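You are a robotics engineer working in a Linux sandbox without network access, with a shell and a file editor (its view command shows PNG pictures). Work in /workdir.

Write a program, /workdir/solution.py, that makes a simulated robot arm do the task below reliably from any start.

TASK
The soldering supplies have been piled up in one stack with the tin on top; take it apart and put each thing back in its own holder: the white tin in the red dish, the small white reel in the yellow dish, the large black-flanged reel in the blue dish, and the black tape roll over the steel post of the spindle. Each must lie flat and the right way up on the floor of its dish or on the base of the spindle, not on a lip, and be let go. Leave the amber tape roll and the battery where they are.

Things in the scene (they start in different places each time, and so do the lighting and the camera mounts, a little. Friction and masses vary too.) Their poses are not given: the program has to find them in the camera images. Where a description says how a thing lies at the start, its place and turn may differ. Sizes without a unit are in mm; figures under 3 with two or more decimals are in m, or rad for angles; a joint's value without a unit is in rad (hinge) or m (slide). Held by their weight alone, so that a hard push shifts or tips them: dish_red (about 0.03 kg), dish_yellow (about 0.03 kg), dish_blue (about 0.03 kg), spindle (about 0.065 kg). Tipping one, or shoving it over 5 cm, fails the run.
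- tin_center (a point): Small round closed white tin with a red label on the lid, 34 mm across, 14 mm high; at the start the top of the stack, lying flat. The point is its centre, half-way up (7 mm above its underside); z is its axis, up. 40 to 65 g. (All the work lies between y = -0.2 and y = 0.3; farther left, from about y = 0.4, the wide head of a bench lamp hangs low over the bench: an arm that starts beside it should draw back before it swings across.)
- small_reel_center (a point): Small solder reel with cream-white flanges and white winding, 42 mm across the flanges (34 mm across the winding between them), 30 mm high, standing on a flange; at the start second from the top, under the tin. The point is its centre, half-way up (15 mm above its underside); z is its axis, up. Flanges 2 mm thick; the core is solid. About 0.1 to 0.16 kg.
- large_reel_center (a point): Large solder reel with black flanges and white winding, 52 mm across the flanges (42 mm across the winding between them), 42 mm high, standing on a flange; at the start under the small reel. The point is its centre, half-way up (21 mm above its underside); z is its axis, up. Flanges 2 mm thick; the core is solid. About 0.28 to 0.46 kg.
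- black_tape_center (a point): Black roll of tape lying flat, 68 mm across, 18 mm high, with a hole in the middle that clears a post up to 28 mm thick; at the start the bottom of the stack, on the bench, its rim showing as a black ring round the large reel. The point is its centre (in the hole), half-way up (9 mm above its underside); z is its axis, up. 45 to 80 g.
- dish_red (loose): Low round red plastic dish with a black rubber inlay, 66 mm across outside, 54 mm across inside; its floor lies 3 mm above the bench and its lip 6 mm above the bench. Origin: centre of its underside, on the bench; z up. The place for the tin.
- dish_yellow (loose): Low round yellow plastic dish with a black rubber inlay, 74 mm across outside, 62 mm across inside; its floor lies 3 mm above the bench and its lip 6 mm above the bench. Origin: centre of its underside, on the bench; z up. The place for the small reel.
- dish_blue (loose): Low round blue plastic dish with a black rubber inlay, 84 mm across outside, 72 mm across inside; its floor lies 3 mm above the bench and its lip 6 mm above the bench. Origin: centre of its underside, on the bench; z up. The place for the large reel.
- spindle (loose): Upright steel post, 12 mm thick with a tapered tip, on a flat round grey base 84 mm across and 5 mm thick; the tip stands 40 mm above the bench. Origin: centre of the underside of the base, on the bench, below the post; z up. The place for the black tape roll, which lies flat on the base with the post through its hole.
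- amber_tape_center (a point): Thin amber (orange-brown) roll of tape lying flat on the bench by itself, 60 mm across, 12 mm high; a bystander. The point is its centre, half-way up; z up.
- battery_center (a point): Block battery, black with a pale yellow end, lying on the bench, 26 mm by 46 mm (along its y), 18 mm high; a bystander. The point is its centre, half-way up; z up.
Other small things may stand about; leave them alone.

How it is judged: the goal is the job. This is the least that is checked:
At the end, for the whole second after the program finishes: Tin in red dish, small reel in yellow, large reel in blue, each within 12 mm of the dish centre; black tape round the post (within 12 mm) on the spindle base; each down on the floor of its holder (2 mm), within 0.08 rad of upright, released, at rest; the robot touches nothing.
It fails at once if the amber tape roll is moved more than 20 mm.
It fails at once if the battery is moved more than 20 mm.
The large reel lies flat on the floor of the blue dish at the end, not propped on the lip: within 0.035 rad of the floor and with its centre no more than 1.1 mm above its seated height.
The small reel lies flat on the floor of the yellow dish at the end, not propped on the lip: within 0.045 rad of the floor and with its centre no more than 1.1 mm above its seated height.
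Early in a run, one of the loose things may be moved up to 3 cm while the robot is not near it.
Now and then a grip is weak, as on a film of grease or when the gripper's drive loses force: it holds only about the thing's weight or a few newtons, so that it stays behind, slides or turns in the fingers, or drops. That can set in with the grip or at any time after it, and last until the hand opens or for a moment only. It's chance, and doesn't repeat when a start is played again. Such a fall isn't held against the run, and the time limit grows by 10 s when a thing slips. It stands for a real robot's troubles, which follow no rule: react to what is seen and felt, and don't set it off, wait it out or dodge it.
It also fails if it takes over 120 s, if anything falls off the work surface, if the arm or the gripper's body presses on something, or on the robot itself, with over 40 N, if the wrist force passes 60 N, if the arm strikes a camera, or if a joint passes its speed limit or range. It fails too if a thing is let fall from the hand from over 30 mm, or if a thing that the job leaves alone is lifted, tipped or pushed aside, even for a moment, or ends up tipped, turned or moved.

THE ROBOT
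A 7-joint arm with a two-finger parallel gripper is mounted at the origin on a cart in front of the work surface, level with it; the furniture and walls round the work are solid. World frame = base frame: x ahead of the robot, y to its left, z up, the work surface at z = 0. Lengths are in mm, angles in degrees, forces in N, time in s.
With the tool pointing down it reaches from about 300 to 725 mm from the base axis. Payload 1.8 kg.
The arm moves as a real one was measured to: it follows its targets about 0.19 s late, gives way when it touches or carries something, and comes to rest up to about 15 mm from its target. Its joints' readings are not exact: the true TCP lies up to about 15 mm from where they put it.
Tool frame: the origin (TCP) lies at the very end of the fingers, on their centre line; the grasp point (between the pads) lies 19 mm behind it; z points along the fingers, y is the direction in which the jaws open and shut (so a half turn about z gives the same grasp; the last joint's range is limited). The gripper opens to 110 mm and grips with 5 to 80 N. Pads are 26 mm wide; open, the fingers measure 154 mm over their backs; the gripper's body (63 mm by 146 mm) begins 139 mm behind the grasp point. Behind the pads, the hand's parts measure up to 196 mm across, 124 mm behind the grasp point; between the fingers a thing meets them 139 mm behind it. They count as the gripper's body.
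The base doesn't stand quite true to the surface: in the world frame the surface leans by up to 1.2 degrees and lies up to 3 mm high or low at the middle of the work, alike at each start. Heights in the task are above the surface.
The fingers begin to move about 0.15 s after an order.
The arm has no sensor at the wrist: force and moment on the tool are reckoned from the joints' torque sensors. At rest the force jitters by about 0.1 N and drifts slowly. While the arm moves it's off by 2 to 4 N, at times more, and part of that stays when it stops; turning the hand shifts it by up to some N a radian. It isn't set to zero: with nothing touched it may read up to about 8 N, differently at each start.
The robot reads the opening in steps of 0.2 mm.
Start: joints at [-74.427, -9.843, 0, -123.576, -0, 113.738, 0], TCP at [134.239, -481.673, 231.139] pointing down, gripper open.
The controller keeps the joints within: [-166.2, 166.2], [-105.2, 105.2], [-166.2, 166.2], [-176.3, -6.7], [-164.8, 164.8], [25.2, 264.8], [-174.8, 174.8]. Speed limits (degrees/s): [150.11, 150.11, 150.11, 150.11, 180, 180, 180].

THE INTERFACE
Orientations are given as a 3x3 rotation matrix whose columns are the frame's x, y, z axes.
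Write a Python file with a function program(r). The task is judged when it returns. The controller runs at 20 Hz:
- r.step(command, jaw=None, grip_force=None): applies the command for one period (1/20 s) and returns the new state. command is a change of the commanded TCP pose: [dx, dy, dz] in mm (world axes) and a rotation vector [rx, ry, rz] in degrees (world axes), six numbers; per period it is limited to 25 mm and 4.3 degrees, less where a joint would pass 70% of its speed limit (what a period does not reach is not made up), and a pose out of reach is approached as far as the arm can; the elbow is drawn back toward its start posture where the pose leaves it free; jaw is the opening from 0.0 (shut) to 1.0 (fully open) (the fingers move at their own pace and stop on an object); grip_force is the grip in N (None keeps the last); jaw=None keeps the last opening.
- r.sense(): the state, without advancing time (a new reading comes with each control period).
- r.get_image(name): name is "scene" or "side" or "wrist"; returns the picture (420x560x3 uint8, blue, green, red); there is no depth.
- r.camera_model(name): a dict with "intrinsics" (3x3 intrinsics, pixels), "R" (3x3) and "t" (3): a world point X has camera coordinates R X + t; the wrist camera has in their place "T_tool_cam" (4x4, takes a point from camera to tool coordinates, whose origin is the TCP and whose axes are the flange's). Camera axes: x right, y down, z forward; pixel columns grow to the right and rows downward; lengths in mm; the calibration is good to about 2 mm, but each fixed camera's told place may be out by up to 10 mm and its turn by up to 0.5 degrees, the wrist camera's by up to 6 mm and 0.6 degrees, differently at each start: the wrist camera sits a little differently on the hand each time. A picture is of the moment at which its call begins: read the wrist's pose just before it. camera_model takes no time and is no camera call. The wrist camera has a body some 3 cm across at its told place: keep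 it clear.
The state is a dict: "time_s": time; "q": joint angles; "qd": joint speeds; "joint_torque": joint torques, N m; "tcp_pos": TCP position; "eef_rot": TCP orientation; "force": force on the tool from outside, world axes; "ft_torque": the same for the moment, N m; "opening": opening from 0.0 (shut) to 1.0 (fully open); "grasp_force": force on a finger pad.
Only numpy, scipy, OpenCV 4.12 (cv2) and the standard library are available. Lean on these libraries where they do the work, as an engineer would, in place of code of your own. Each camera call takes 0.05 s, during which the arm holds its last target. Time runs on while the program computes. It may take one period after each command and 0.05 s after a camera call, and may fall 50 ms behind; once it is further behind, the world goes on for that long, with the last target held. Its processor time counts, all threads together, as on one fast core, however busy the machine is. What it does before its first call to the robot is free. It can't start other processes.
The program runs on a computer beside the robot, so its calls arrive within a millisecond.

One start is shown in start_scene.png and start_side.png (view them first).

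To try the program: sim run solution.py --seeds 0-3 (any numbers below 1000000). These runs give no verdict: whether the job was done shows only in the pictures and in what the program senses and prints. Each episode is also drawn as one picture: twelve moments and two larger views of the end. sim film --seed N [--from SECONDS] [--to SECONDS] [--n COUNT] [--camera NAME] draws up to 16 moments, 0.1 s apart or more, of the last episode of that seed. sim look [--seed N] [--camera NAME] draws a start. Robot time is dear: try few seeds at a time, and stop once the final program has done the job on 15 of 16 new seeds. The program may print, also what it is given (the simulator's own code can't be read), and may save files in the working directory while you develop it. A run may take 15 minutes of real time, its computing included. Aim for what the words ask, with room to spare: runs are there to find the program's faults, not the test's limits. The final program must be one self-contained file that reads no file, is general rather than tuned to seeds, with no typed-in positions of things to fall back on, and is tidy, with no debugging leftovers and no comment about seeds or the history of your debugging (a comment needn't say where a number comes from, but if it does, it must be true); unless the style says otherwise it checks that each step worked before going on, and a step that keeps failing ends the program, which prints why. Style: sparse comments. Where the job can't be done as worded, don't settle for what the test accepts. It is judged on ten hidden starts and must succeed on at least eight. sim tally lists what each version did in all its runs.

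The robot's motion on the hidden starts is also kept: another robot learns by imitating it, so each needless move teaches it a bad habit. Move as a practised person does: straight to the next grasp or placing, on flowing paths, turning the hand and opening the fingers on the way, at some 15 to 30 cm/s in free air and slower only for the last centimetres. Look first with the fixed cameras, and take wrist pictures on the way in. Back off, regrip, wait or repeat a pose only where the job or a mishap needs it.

View /workdir/start_scene.png

View /workdir/start_side.png

```bash
cd /workdir; ls -la; sim --help; sim run --help; sim look --help; sim film --help; nproc; python3 -V
```

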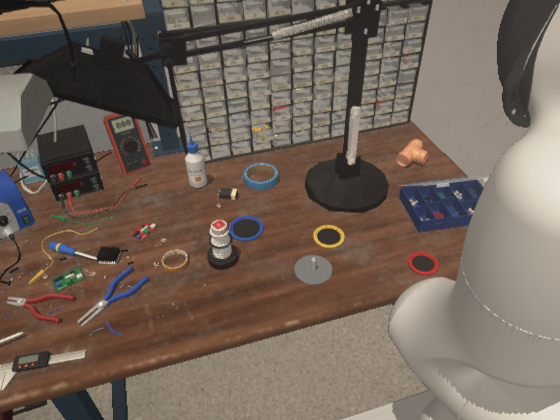

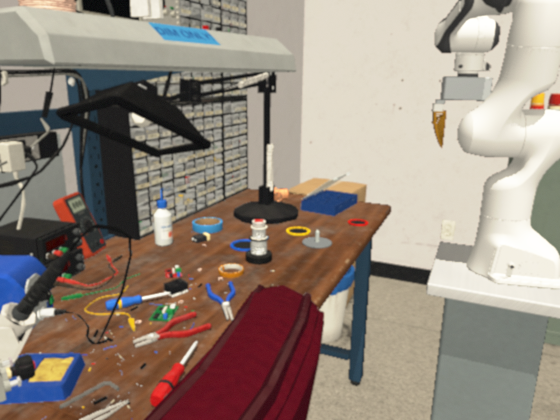

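```text
total 664
drwxr-xr-x  3 agent agent   4096 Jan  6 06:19 .
drwxr-xr-x 23 root  root    4096 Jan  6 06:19 ..
drwxr-xr-x  2 agent agent   4096 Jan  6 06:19 pics
-rw-r--r--  1 agent agent 339887 Jan  1  1970 start_scene.png
-rw-r--r--  1 agent agent 325601 Jan  1  1970 start_side.png
usage: sim [-h] {run,look,film,tally} ...

positional arguments:
  {run,look,film,tally}

options:
  -h, --help            show this help message and exit
usage: sim run [-h] [--seeds SEEDS] [--film] program

positional arguments:
  program

options:
  -h, --help     show this help message and exit
  --seeds SEEDS
  --film
usage: sim look [-h] [--seed SEED] [--camera CAMERA]

options:
  -h, --help       show this help message and exit
  --seed SEED
  --camera CAMERA
usage: sim film [-h] [--seed SEED] [--from START] [--to STOP] [--n N]
                [--camera CAMERA]

options:
  -h, --help       show this help message and exit
  --seed SEED
  --from START
  --to STOP
  --n N
  --camera CAMERA
4
Python 3.13.15
```

```bash
cd /workdir; ls -la . pics; for s in 1 2 3 4; do sim look --seed $s --camera scene; done; sim look --seed 1 --camera wrist; ls pics; sim tally
```

```text
.:
total 664
drwxr-xr-x  3 agent agent   4096 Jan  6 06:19 .
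drwxr-xr-x 23 root  root    4096 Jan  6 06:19 ..
drwxr-xr-x  2 agent agent   4096 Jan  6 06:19 pics
-rw-r--r--  1 agent agent 339887 Jan  1  1970 start_scene.png
-rw-r--r--  1 agent agent 325601 Jan  1  1970 start_side.png

pics:
total 8
drwxr-xr-x 2 agent agent 4096 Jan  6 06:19 .
drwxr-xr-x 3 agent agent 4096 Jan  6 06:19 ..
picture: /workdir/pics/look_1.png
picture: /workdir/pics/look_2.png
picture: /workdir/pics/look_3.png
picture: /workdir/pics/look_4.png
picture: /workdir/pics/look_5.png
look_1.png
look_2.png
look_3.png
look_4.png
look_5.png
no runs yet
```

```bash
cd /workdir; mkdir -p d; cat > probe.py <<'E'
import numpy as np, cv2, pickle, os, time
def program(r):
    s=r.sense()
    d={'s':s}
    for n in ['scene','side','wrist']:
        d[n]=(r.get_image(n), r.camera_model(n))
    print(s); 
    for n in ['scene','side','wrist']: print(n,d[n][1])
    k=int(abs(d['scene'][1]['t'][0])*1000)%100000
    print('key',k)
    pickle.dump(d,open(f'd/start_{k}.pkl','wb'))
E
sim run probe.py --seeds 0-7; ls d pics; python3 -c "
import cv2,numpy as np
I=[cv2.imread(f'pics/look_{i}.png') for i in range(1,6)]
print([i.shape for i in I])
cv2.imwrite('m.png',np.vstack([np.hstack(I[:2]),np.hstack(I[2:4])]))"
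```

View /workdir/m.png

View /workdir/pics/look_5.png

```text
seed 0: ran (1.45 s)
  peaks (forces smoothed over 0.04 s; joint_speed as a share of its limit): {'wrist_N': 0.06, 'joint_speed': 0.0}
  printed:
    {'time_s': 0.0, 'q': array([-7.44276081e+01, -9.88742829e+00,  1.33162799e-02, -1.23567265e+02,
           -9.01000103e-06,  1.13749091e+02,  7.43759993e-04]), 'qd': array([-0.03914462, -0.026044  , -0.0403247 ,  0.02322097,  0.03739206,
            0.06957375, -0.03403071]), 'joint_torque': array([ -1.57033583, -30.05509301,  -1.68753672,  28.47545554,
             0.32762746,   3.78850275,   0.14653468]), 'tcp_pos': array([ 134.39788164, -481.84475392,  231.60902576]), 'eef_rot': array([[ 2.68663645e-01, -9.63234013e-01,  2.86168756e-04],
           [-9.63233297e-01, -2.68663794e-01, -1.17501535e-03],
           [ 1.20869793e-03,  4.00366319e-05, -9.99999269e-01]]), 'force': array([ 2.66620899,  3.40353422, -5.59114085]), 'ft_torque': array([ 0.54869647, -0.17436368,  0.15437843]), 'grasp_force': 0.0, 'opening': 1.0009773755656108}
    scene {'intrinsics': array([[464.32976459,   0.        , 276.3446955 ],
           [  0.        , 464.32976459, 209.23217852],
           [  0.        ,   0.        ,   1.        ]]), 'R': array([[-0.32568914, -0.94544506, -0.00776031],
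           [-0.6257055 ,  0.22168332, -0.74789647],
           [ 0.70881536, -0.23872609, -0.66377002]]), 't': array([220.36367349, 395.58518577, 681.73992885])}
    side {'intrinsics': array([[469.42694793,   0.        , 277.88711454],
           [  0.        , 469.42694793, 207.83922506],
           [  0.        ,   0.        ,   1.        ]]), 'R': array([[-0.92115226, -0.38919756,  0.00194333],
           [-0.10496954,  0.24362748, -0.96417169],
           [ 0.37477982, -0.88835292, -0.26527189]]), 't': array([ 537.67282617,  122.65727323, 1190.33041709])}
    wrist {'intrinsics': array([[312.33150152,   0.        , 280.09359418],
           [  0.        , 312.33150152, 215.87242733],
           [  0.        ,   0.        ,   1.        ]]), 'T_tool_cam': array([[-2.33577647e-04, -9.75051993e-01, -2.21976477e-01,
             7.37508079e+01],
           [ 9.99999675e-01, -5.64397312e-05, -8.04346034e-04,
             3.56001614e+00],
           [ 7.71750911e-04, -2.21976593e-01,  9.75051689e-01,
            -2.20957723e+02],
           [ 0.00000000e+00,  0.00000000e+00,  0.00000000e+00,
             1.00000000e+00]])}
    key 20363
seed 1: ran (1.45 s)
  peaks (forces smoothed over 0.04 s; joint_speed as a share of its limit): {'wrist_N': 0.06, 'joint_speed': 0.0}
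  printed:
    {'time_s': 0.0, 'q': array([-7.44271317e+01, -9.88699171e+00,  1.26519259e-02, -1.23567739e+02,
            1.25561446e-04,  1.13750351e+02, -1.97839527e-04]), 'qd': array([-0.03264086, -0.00952676,  0.04452958,  0.06169694,  0.04297494,
            0.03581412, -0.02128865]), 'joint_torque': array([ 9.17289758e-01, -2.84628431e+01,  8.24964023e-01,  2.47821500e+01,
            8.54352311e-01,  2.21052319e+00, -1.26182771e-02]), 'tcp_pos': array([ 134.39812004, -481.84816752,  231.6032424 ]), 'eef_rot': array([[ 2.68675565e-01, -9.63230687e-01,  2.91793295e-04],
           [-9.63229965e-01, -2.68675721e-01, -1.17977575e-03],
           [ 1.21479398e-03,  3.59128709e-05, -9.99999261e-01]]), 'force': array([ 0.03139562, -4.47168053, -1.47485675]), 'ft_torque': array([ 0.00146323, -0.00533701, -0.00046214]), 'grasp_force': 0.0, 'opening': 1.0009773755656108}
    scene {'intrinsics': array([[464.32976459,   0.        , 276.3446955 ],
           [  0.        , 464.32976459, 209.23217852],
           [  0.        ,   0.        ,   1.        ]]), 'R': array([[-0.28392494, -0.9587918 ,  0.01024299],
           [-0.63133425,  0.17889413, -0.75459523],
           [ 0.7216673 , -0.22071516, -0.65611061]]), 't': array([241.31178493, 418.38617991, 663.33262827])}
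    side {'intrinsics': array([[469.42694793,   0.        , 277.88711454],
           [  0.        , 469.42694793, 207.83922506],
           [  0.        ,   0.        ,   1.        ]]), 'R': array([[-0.92838026, -0.37153894,  0.00830081],
           [-0.11284934,  0.26055937, -0.95883984],
           [ 0.35408349, -0.89110472, -0.2838261 ]]), 't': array([ 531.79961213,  123.11132836, 1207.75411341])}
    wrist {'intrinsics': array([[312.33150152,   0.        , 280.09359418],
           [  0.        , 312.33150152, 215.87242733],
           [  0.        ,   0.        ,   1.        ]]), 'T_tool_cam': array([[-2.33577647e-04, -9.75051993e-01, -2.21976477e-01,
             7.37509214e+01],
           [ 9.99999675e-01, -5.64397312e-05, -8.04346034e-04,
             3.55793972e+00],
           [ 7.71750911e-04, -2.21976593e-01,  9.75051689e-01,
            -2.20961488e+02],
           [ 0.00000000e+00,  0.00000000e+00,  0.00000000e+00,
             1.00000000e+00]])}
    key 41311
seed 2: ran (1.45 s)
  peaks (forces smoothed over 0.04 s; joint_speed as a share of its limit): {'wrist_N': 0.06, 'joint_speed': 0.0}
  printed:
    {'time_s': 0.0, 'q': array([-7.44264905e+01, -9.88697541e+00,  1.29583141e-02, -1.23567310e+02,
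           -3.92728376e-04,  1.13750733e+02,  1.19639120e-04]), 'qd': array([ 0.03305609,  0.00821853,  0.02316289, -0.00920327,  0.03748455,
            0.01312052, -0.03503681]), 'joint_torque': array([ 4.75447015e-01, -2.97815547e+01,  4.25489384e-01,  2.71822528e+01,
            4.42120018e-01,  2.92537347e+00,  2.53592996e-02]), 'tcp_pos': array([ 134.40496897, -481.85196248,  231.60723943]), 'eef_rot': array([[ 2.68689588e-01, -9.63226776e-01,  2.86684181e-04],
           [-9.63226035e-01, -2.68689738e-01, -1.19561799e-03],
           [ 1.22868036e-03,  4.51084395e-05, -9.99999244e-01]]), 'force': array([-0.21473119, -0.69518302, -5.12470145]), 'ft_torque': array([ 0.11106323, -0.39182451,  0.04710012]), 'grasp_force': 0.0, 'opening': 1.0009773755656108}
    scene {'intrinsics': array([[464.32976459,   0.        , 276.3446955 ],
           [  0.        , 464.32976459, 209.23217852],
           [  0.        ,   0.        ,   1.        ]]), 'R': array([[-0.29455564, -0.95553023,  0.01410484],
           [-0.63672723,  0.18523116, -0.74851042],
           [ 0.71261168, -0.2294589 , -0.662973  ]]), 't': array([212.9803982 , 403.72806626, 687.10614335])}
    side {'intrinsics': array([[469.42694793,   0.        , 277.88711454],
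           [  0.        , 469.42694793, 207.83922506],
           [  0.        ,   0.        ,   1.        ]]), 'R': array([[-0.91918687, -0.39361052, -0.01289405],
           [-0.09647636,  0.25680003, -0.96163718],
           [ 0.38182171, -0.88268029, -0.27402132]]), 't': array([ 572.69627467,  124.95844861, 1184.75520294])}
    wrist {'intrinsics': array([[312.33150152,   0.        , 280.09359418],
           [  0.        , 312.33150152, 215.87242733],
           [  0.        ,   0.        ,   1.        ]]), 'T_tool_cam': array([[-2.33577647e-04, -9.75051993e-01, -2.21976477e-01,
             7.37453985e+01],
           [ 9.99999675e-01, -5.64397312e-05, -8.04346034e-04,
             3.55439389e+00],
           [ 7.71750911e-04, -2.21976593e-01,  9.75051689e-01,
            -2.20965112e+02],
           [ 0.00000000e+00,  0.00000000e+00,  0.00000000e+00,
             1.00000000e+00]])}
    key 12980
seed 3: ran (1.45 s)
  peaks (forces smoothed over 0.04 s; joint_speed as a share of its limit): {'wrist_N': 0.06, 'joint_speed': 0.0}
  printed:
    {'time_s': 0.0, 'q': array([-7.44269525e+01, -9.88706112e+00,  1.24825088e-02, -1.23567364e+02,
            7.66718151e-04,  1.13750100e+02,  2.69855234e-04]), 'qd': array([ 0.00984035,  0.01699636, -0.01226764,  0.00115209,  0.01593691,
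           -0.02500697, -0.0408368 ]), 'joint_torque': array([ -0.80377601, -26.15195668,  -0.94959718,  24.01242273,
             0.55804665,   2.36167931,   0.07391143]), 'tcp_pos': array([ 134.40170228, -481.84861755,  231.60656339]), 'eef_rot': array([[ 2.68663566e-01, -9.63234030e-01,  3.03058198e-04],
           [-9.63233307e-01, -2.68663736e-01, -1.18014941e-03],
           [ 1.21818082e-03,  2.51473979e-05, -9.99999258e-01]]), 'force': array([1.97952848, 0.80698262, 1.77662551]), 'ft_torque': array([-0.019833  , -0.13850454,  0.07816977]), 'grasp_force': 0.0, 'opening': 1.0009773755656108}
    scene {'intrinsics': array([[464.32976459,   0.        , 276.3446955 ],
           [  0.        , 464.32976459, 209.23217852],
           [  0.        ,   0.        ,   1.        ]]), 'R': array([[-0.26073857, -0.96468269,  0.03745261],
           [-0.64437717,  0.1450149 , -0.75083203],
           [ 0.71888348, -0.21990448, -0.65943048]]), 't': array([218.60463591, 424.08507418, 680.518761  ])}
    side {'intrinsics': array([[469.42694793,   0.        , 277.88711454],
           [  0.        , 469.42694793, 207.83922506],
           [  0.        ,   0.        ,   1.        ]]), 'R': array([[-0.9097486 , -0.41294013,  0.04287109],
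           [-0.15158539,  0.2342621 , -0.96028284],
           [ 0.38649625, -0.8801146 , -0.27571531]]), 't': array([ 548.24855101,  151.21869559, 1190.08706606])}
    wrist {'intrinsics': array([[312.33150152,   0.        , 280.09359418],
           [  0.        , 312.33150152, 215.87242733],
           [  0.        ,   0.        ,   1.        ]]), 'T_tool_cam': array([[-2.33577647e-04, -9.75051993e-01, -2.21976477e-01,
             7.37494625e+01],
           [ 9.99999675e-01, -5.64397312e-05, -8.04346034e-04,
             3.55831586e+00],
           [ 7.71750911e-04, -2.21976593e-01,  9.75051689e-01,
            -2.20960069e+02],
           [ 0.00000000e+00,  0.00000000e+00,  0.00000000e+00,
             1.00000000e+00]])}
    key 18604
seed 4: ran (1.45 s)
  peaks (forces smoothed over 0.04 s; joint_speed as a share of its limit): {'wrist_N': 0.06, 'joint_speed': 0.0}
  printed:
    {'time_s': 0.0, 'q': array([-7.44270194e+01, -9.88697166e+00,  1.28237926e-02, -1.23566982e+02,
            2.24934068e-04,  1.13750067e+02, -7.63915934e-04]), 'qd': array([-0.00752803, -0.02737471, -0.02390904,  0.03371027,  0.03299473,
           -0.00685475, -0.04095211]), 'joint_torque': array([  3.03543348, -27.75391763,   2.86059441,  25.57443903,
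             2.0423258 ,   2.70745721,   0.25439488]), 'tcp_pos': array([ 134.40195549, -481.8511321 ,  231.60888703]), 'eef_rot': array([[ 2.68689141e-01, -9.63226899e-01,  2.94961395e-04],
           [-9.63226168e-01, -2.68689301e-01, -1.18711954e-03],
           [ 1.22271844e-03,  3.48515950e-05, -9.99999252e-01]]), 'force': array([-5.85080693, -1.23068916, -1.34365401]), 'ft_torque': array([-0.23140251,  0.82323812,  0.28687275]), 'grasp_force': 0.0, 'opening': 1.0009773755656108}
    scene {'intrinsics': array([[464.32976459,   0.        , 276.3446955 ],
           [  0.        , 464.32976459, 209.23217852],
           [  0.        ,   0.        ,   1.        ]]), 'R': array([[-0.3019987 , -0.95302115,  0.02339805],
           [-0.64535955,  0.18631725, -0.74080829],
           [ 0.70164651, -0.2388233 , -0.67130887]]), 't': array([230.11390517, 417.02373486, 700.30640508])}
    side {'intrinsics': array([[469.42694793,   0.        , 277.88711454],
           [  0.        , 469.42694793, 207.83922506],
           [  0.        ,   0.        ,   1.        ]]), 'R': array([[-0.91327749, -0.40524809,  0.04120927],
           [-0.14635653,  0.23204553, -0.96163124],
           [ 0.3801368 , -0.88426741, -0.27123267]]), 't': array([ 547.16597881,  161.61144379, 1195.80254557])}
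    wrist {'intrinsics': array([[312.33150152,   0.        , 280.09359418],
           [  0.        , 312.33150152, 215.87242733],
           [  0.        ,   0.        ,   1.        ]]), 'T_tool_cam': array([[-2.33577647e-04, -9.75051993e-01, -2.21976477e-01,
             7.37526733e+01],
           [ 9.99999675e-01, -5.64397312e-05, -8.04346034e-04,
             3.55826522e+00],
           [ 7.71750911e-04, -2.21976593e-01,  9.75051689e-01,
            -2.20961806e+02],
           [ 0.00000000e+00,  0.00000000e+00,  0.00000000e+00,
             1.00000000e+00]])}
    key 30113
seed 5: ran (1.45 s)
  peaks (forces smoothed over 0.04 s; joint_speed as a share of its limit): {'wrist_N': 0.06, 'joint_speed': 0.0}
  printed:
    {'time_s': 0.0, 'q': array([-7.44269166e+01, -9.88747678e+00,  1.26999235e-02, -1.23568090e+02,
            3.15429999e-04,  1.13749468e+02, -9.08200759e-04]), 'qd': array([-0.01648358, -0.04704899,  0.01003409,  0.02252764,  0.03554127,
           -0.0540398 , -0.06673859]), 'joint_torque': array([  1.29841162, -26.92888162,   1.10522421,  23.43268251,
             1.04224584,   1.01688515,  -0.49379287]), 'tcp_pos': array([ 134.39930458, -481.84044961,  231.60321841]), 'eef_rot': array([[ 2.68690636e-01, -9.63226483e-01,  2.91073187e-04],
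           [-9.63225777e-01, -2.68690792e-01, -1.16642624e-03],
           [ 1.20174133e-03,  3.30386104e-05, -9.99999277e-01]]), 'force': array([ 0.06295404, -3.74276189, -0.99067513]), 'ft_torque': array([-1.29646418,  0.10921881, -0.48648433]), 'grasp_force': 0.0, 'opening': 1.0009773755656108}
    scene {'intrinsics': array([[464.32976459,   0.        , 276.3446955 ],
           [  0.        , 464.32976459, 209.23217852],
           [  0.        ,   0.        ,   1.        ]]), 'R': array([[-0.29440128, -0.95563179,  0.00978644],
           [-0.60875395,  0.17962504, -0.77275706],
           [ 0.73671332, -0.2334582 , -0.63462647]]), 't': array([246.65900458, 428.14813428, 662.9257366 ])}
    side {'intrinsics': array([[469.42694793,   0.        , 277.88711454],
           [  0.        , 469.42694793, 207.83922506],
           [  0.        ,   0.        ,   1.        ]]), 'R': array([[-0.92528835, -0.37916728, -0.00858113],
           [-0.09889239,  0.26304826, -0.95970095],
           [ 0.36614445, -0.8871515 , -0.28089225]]), 't': array([ 552.54404912,  111.63820461, 1184.50684139])}
    wrist {'intrinsics': array([[312.33150152,   0.        , 280.09359418],
           [  0.        , 312.33150152, 215.87242733],
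           [  0.        ,   0.        ,   1.        ]]), 'T_tool_cam': array([[-2.33577647e-04, -9.75051993e-01, -2.21976477e-01,
             7.37452315e+01],
           [ 9.99999675e-01, -5.64397312e-05, -8.04346034e-04,
             3.55567040e+00],
           [ 7.71750911e-04, -2.21976593e-01,  9.75051689e-01,
            -2.20962705e+02],
           [ 0.00000000e+00,  0.00000000e+00,  0.00000000e+00,
             1.00000000e+00]])}
    key 46659
seed 6: ran (1.45 s)
  peaks (forces smoothed over 0.04 s; joint_speed as a share of its limit): {'wrist_N': 0.06, 'joint_speed': 0.0}
  printed:
    {'time_s': 0.0, 'q': array([-7.44276508e+01, -9.88755503e+00,  1.26827170e-02, -1.23567568e+02,
           -5.51044088e-04,  1.13750651e+02, -8.39653060e-05]), 'qd': array([ 0.00826316, -0.03085646, -0.01768341,  0.03700003,  0.02498918,
           -0.00957203, -0.03674019]), 'joint_torque': array([  0.93923231, -26.99837336,   0.79120835,  26.44529856,
             0.44100432,   3.8716697 ,  -0.7841602 ]), 'tcp_pos': array([ 134.39187701, -481.85416077,  231.61003813]), 'eef_rot': array([[ 2.68670008e-01, -9.63232238e-01,  2.86131808e-04],
           [-9.63231492e-01, -2.68670157e-01, -1.20009960e-03],
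           [ 1.23284970e-03,  4.68196006e-05, -9.99999239e-01]]), 'force': array([-1.06606594,  5.07543599,  0.42271117]), 'ft_torque': array([ 0.78117756,  0.22830783, -0.76405937]), 'grasp_force': 0.0, 'opening': 1.0009773755656108}
    scene {'intrinsics': array([[464.32976459,   0.        , 276.3446955 ],
           [  0.        , 464.32976459, 209.23217852],
           [  0.        ,   0.        ,   1.        ]]), 'R': array([[-3.14074297e-01, -9.49398055e-01, -8.18183047e-04],
           [-6.24023666e-01,  2.07085180e-01, -7.53465455e-01],
           [ 7.15508071e-01, -2.36133568e-01, -6.57486987e-01]]), 't': array([254.14615106, 427.60450921, 687.19575727])}
    side {'intrinsics': array([[469.42694793,   0.        , 277.88711454],
           [  0.        , 469.42694793, 207.83922506],
           [  0.        ,   0.        ,   1.        ]]), 'R': array([[-0.91655127, -0.39974468,  0.01174563],
           [-0.12478215,  0.25795505, -0.95806503],
           [ 0.37995156, -0.87958137, -0.28631003]]), 't': array([ 546.85248042,  130.16166229, 1194.76278173])}
    wrist {'intrinsics': array([[312.33150152,   0.        , 280.09359418],
           [  0.        , 312.33150152, 215.87242733],
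           [  0.        ,   0.        ,   1.        ]]), 'T_tool_cam': array([[-2.33577647e-04, -9.75051993e-01, -2.21976477e-01,
             7.37509208e+01],
           [ 9.99999675e-01, -5.64397312e-05, -8.04346034e-04,
             3.55819845e+00],
           [ 7.71750911e-04, -2.21976593e-01,  9.75051689e-01,
            -2.20961023e+02],
           [ 0.00000000e+00,  0.00000000e+00,  0.00000000e+00,
             1.00000000e+00]])}
    key 54146
seed 7: ran (1.45 s)
  peaks (forces smoothed over 0.04 s; joint_speed as a share of its limit): {'wrist_N': 0.06, 'joint_speed': 0.0}
  printed:
    {'time_s': 0.0, 'q': array([-7.44274763e+01, -9.88695541e+00,  1.25812149e-02, -1.23568273e+02,
            2.28774325e-04,  1.13749623e+02, -1.09005676e-04]), 'qd': array([ 0.00734448, -0.00372028,  0.03300782, -0.0022684 ,  0.03232624,
            0.01945432, -0.05760726]), 'joint_torque': array([  0.41309615, -27.13510987,   0.25310477,  23.6953092 ,
             0.6609865 ,   1.69119002,  -0.17046574]), 'tcp_pos': array([ 134.39287426, -481.84084355,  231.59739361]), 'eef_rot': array([[ 2.68666415e-01, -9.63233240e-01,  2.87491332e-04],
           [-9.63232545e-01, -2.68666566e-01, -1.15745841e-03],
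           [ 1.19214172e-03,  3.40491927e-05, -9.99999289e-01]]), 'force': array([ 1.17437764, -3.46215962,  0.17867189]), 'ft_torque': array([-0.40773109, -0.1428392 , -0.15432501]), 'grasp_force': 0.0, 'opening': 1.0009773755656108}
    scene {'intrinsics': array([[464.32976459,   0.        , 276.3446955 ],
           [  0.        , 464.32976459, 209.23217852],
           [  0.        ,   0.        ,   1.        ]]), 'R': array([[-0.30508968, -0.9523092 ,  0.00524113],
           [-0.60170652,  0.18849604, -0.77615624],
           [ 0.7381528 , -0.23995088, -0.63051885]]), 't': array([220.78601409, 414.87779667, 671.92818994])}
    side {'intrinsics': array([[469.42694793,   0.        , 277.88711454],
           [  0.        , 469.42694793, 207.83922506],
           [  0.        ,   0.        ,   1.        ]]), 'R': array([[-0.91178953, -0.40908244,  0.03593614],
           [-0.13741354,  0.22146665, -0.96543775],
           [ 0.38698498, -0.88521414, -0.25814444]]), 't': array([ 540.91109194,  153.51286872, 1166.60709106])}
    wrist {'intrinsics': array([[312.33150152,   0.        , 280.09359418],
           [  0.        , 312.33150152, 215.87242733],
           [  0.        ,   0.        ,   1.        ]]), 'T_tool_cam': array([[-2.33577647e-04, -9.75051993e-01, -2.21976477e-01,
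             7.37539336e+01],
           [ 9.99999675e-01, -5.64397312e-05, -8.04346034e-04,
             3.55696672e+00],
           [ 7.71750911e-04, -2.21976593e-01,  9.75051689e-01,
            -2.20964814e+02],
           [ 0.00000000e+00,  0.00000000e+00,  0.00000000e+00,
             1.00000000e+00]])}
    key 20786
8 run
d:
start_12980.pkl
start_18604.pkl
start_20363.pkl
start_20786.pkl
start_30113.pkl
start_41311.pkl
start_46659.pkl
start_54146.pkl

pics:
look_1.png
look_2.png
look_3.png
look_4.png
look_5.png
[(420, 560, 3), (420, 560, 3), (420, 560, 3), (420, 560, 3), (420, 560, 3)]
```

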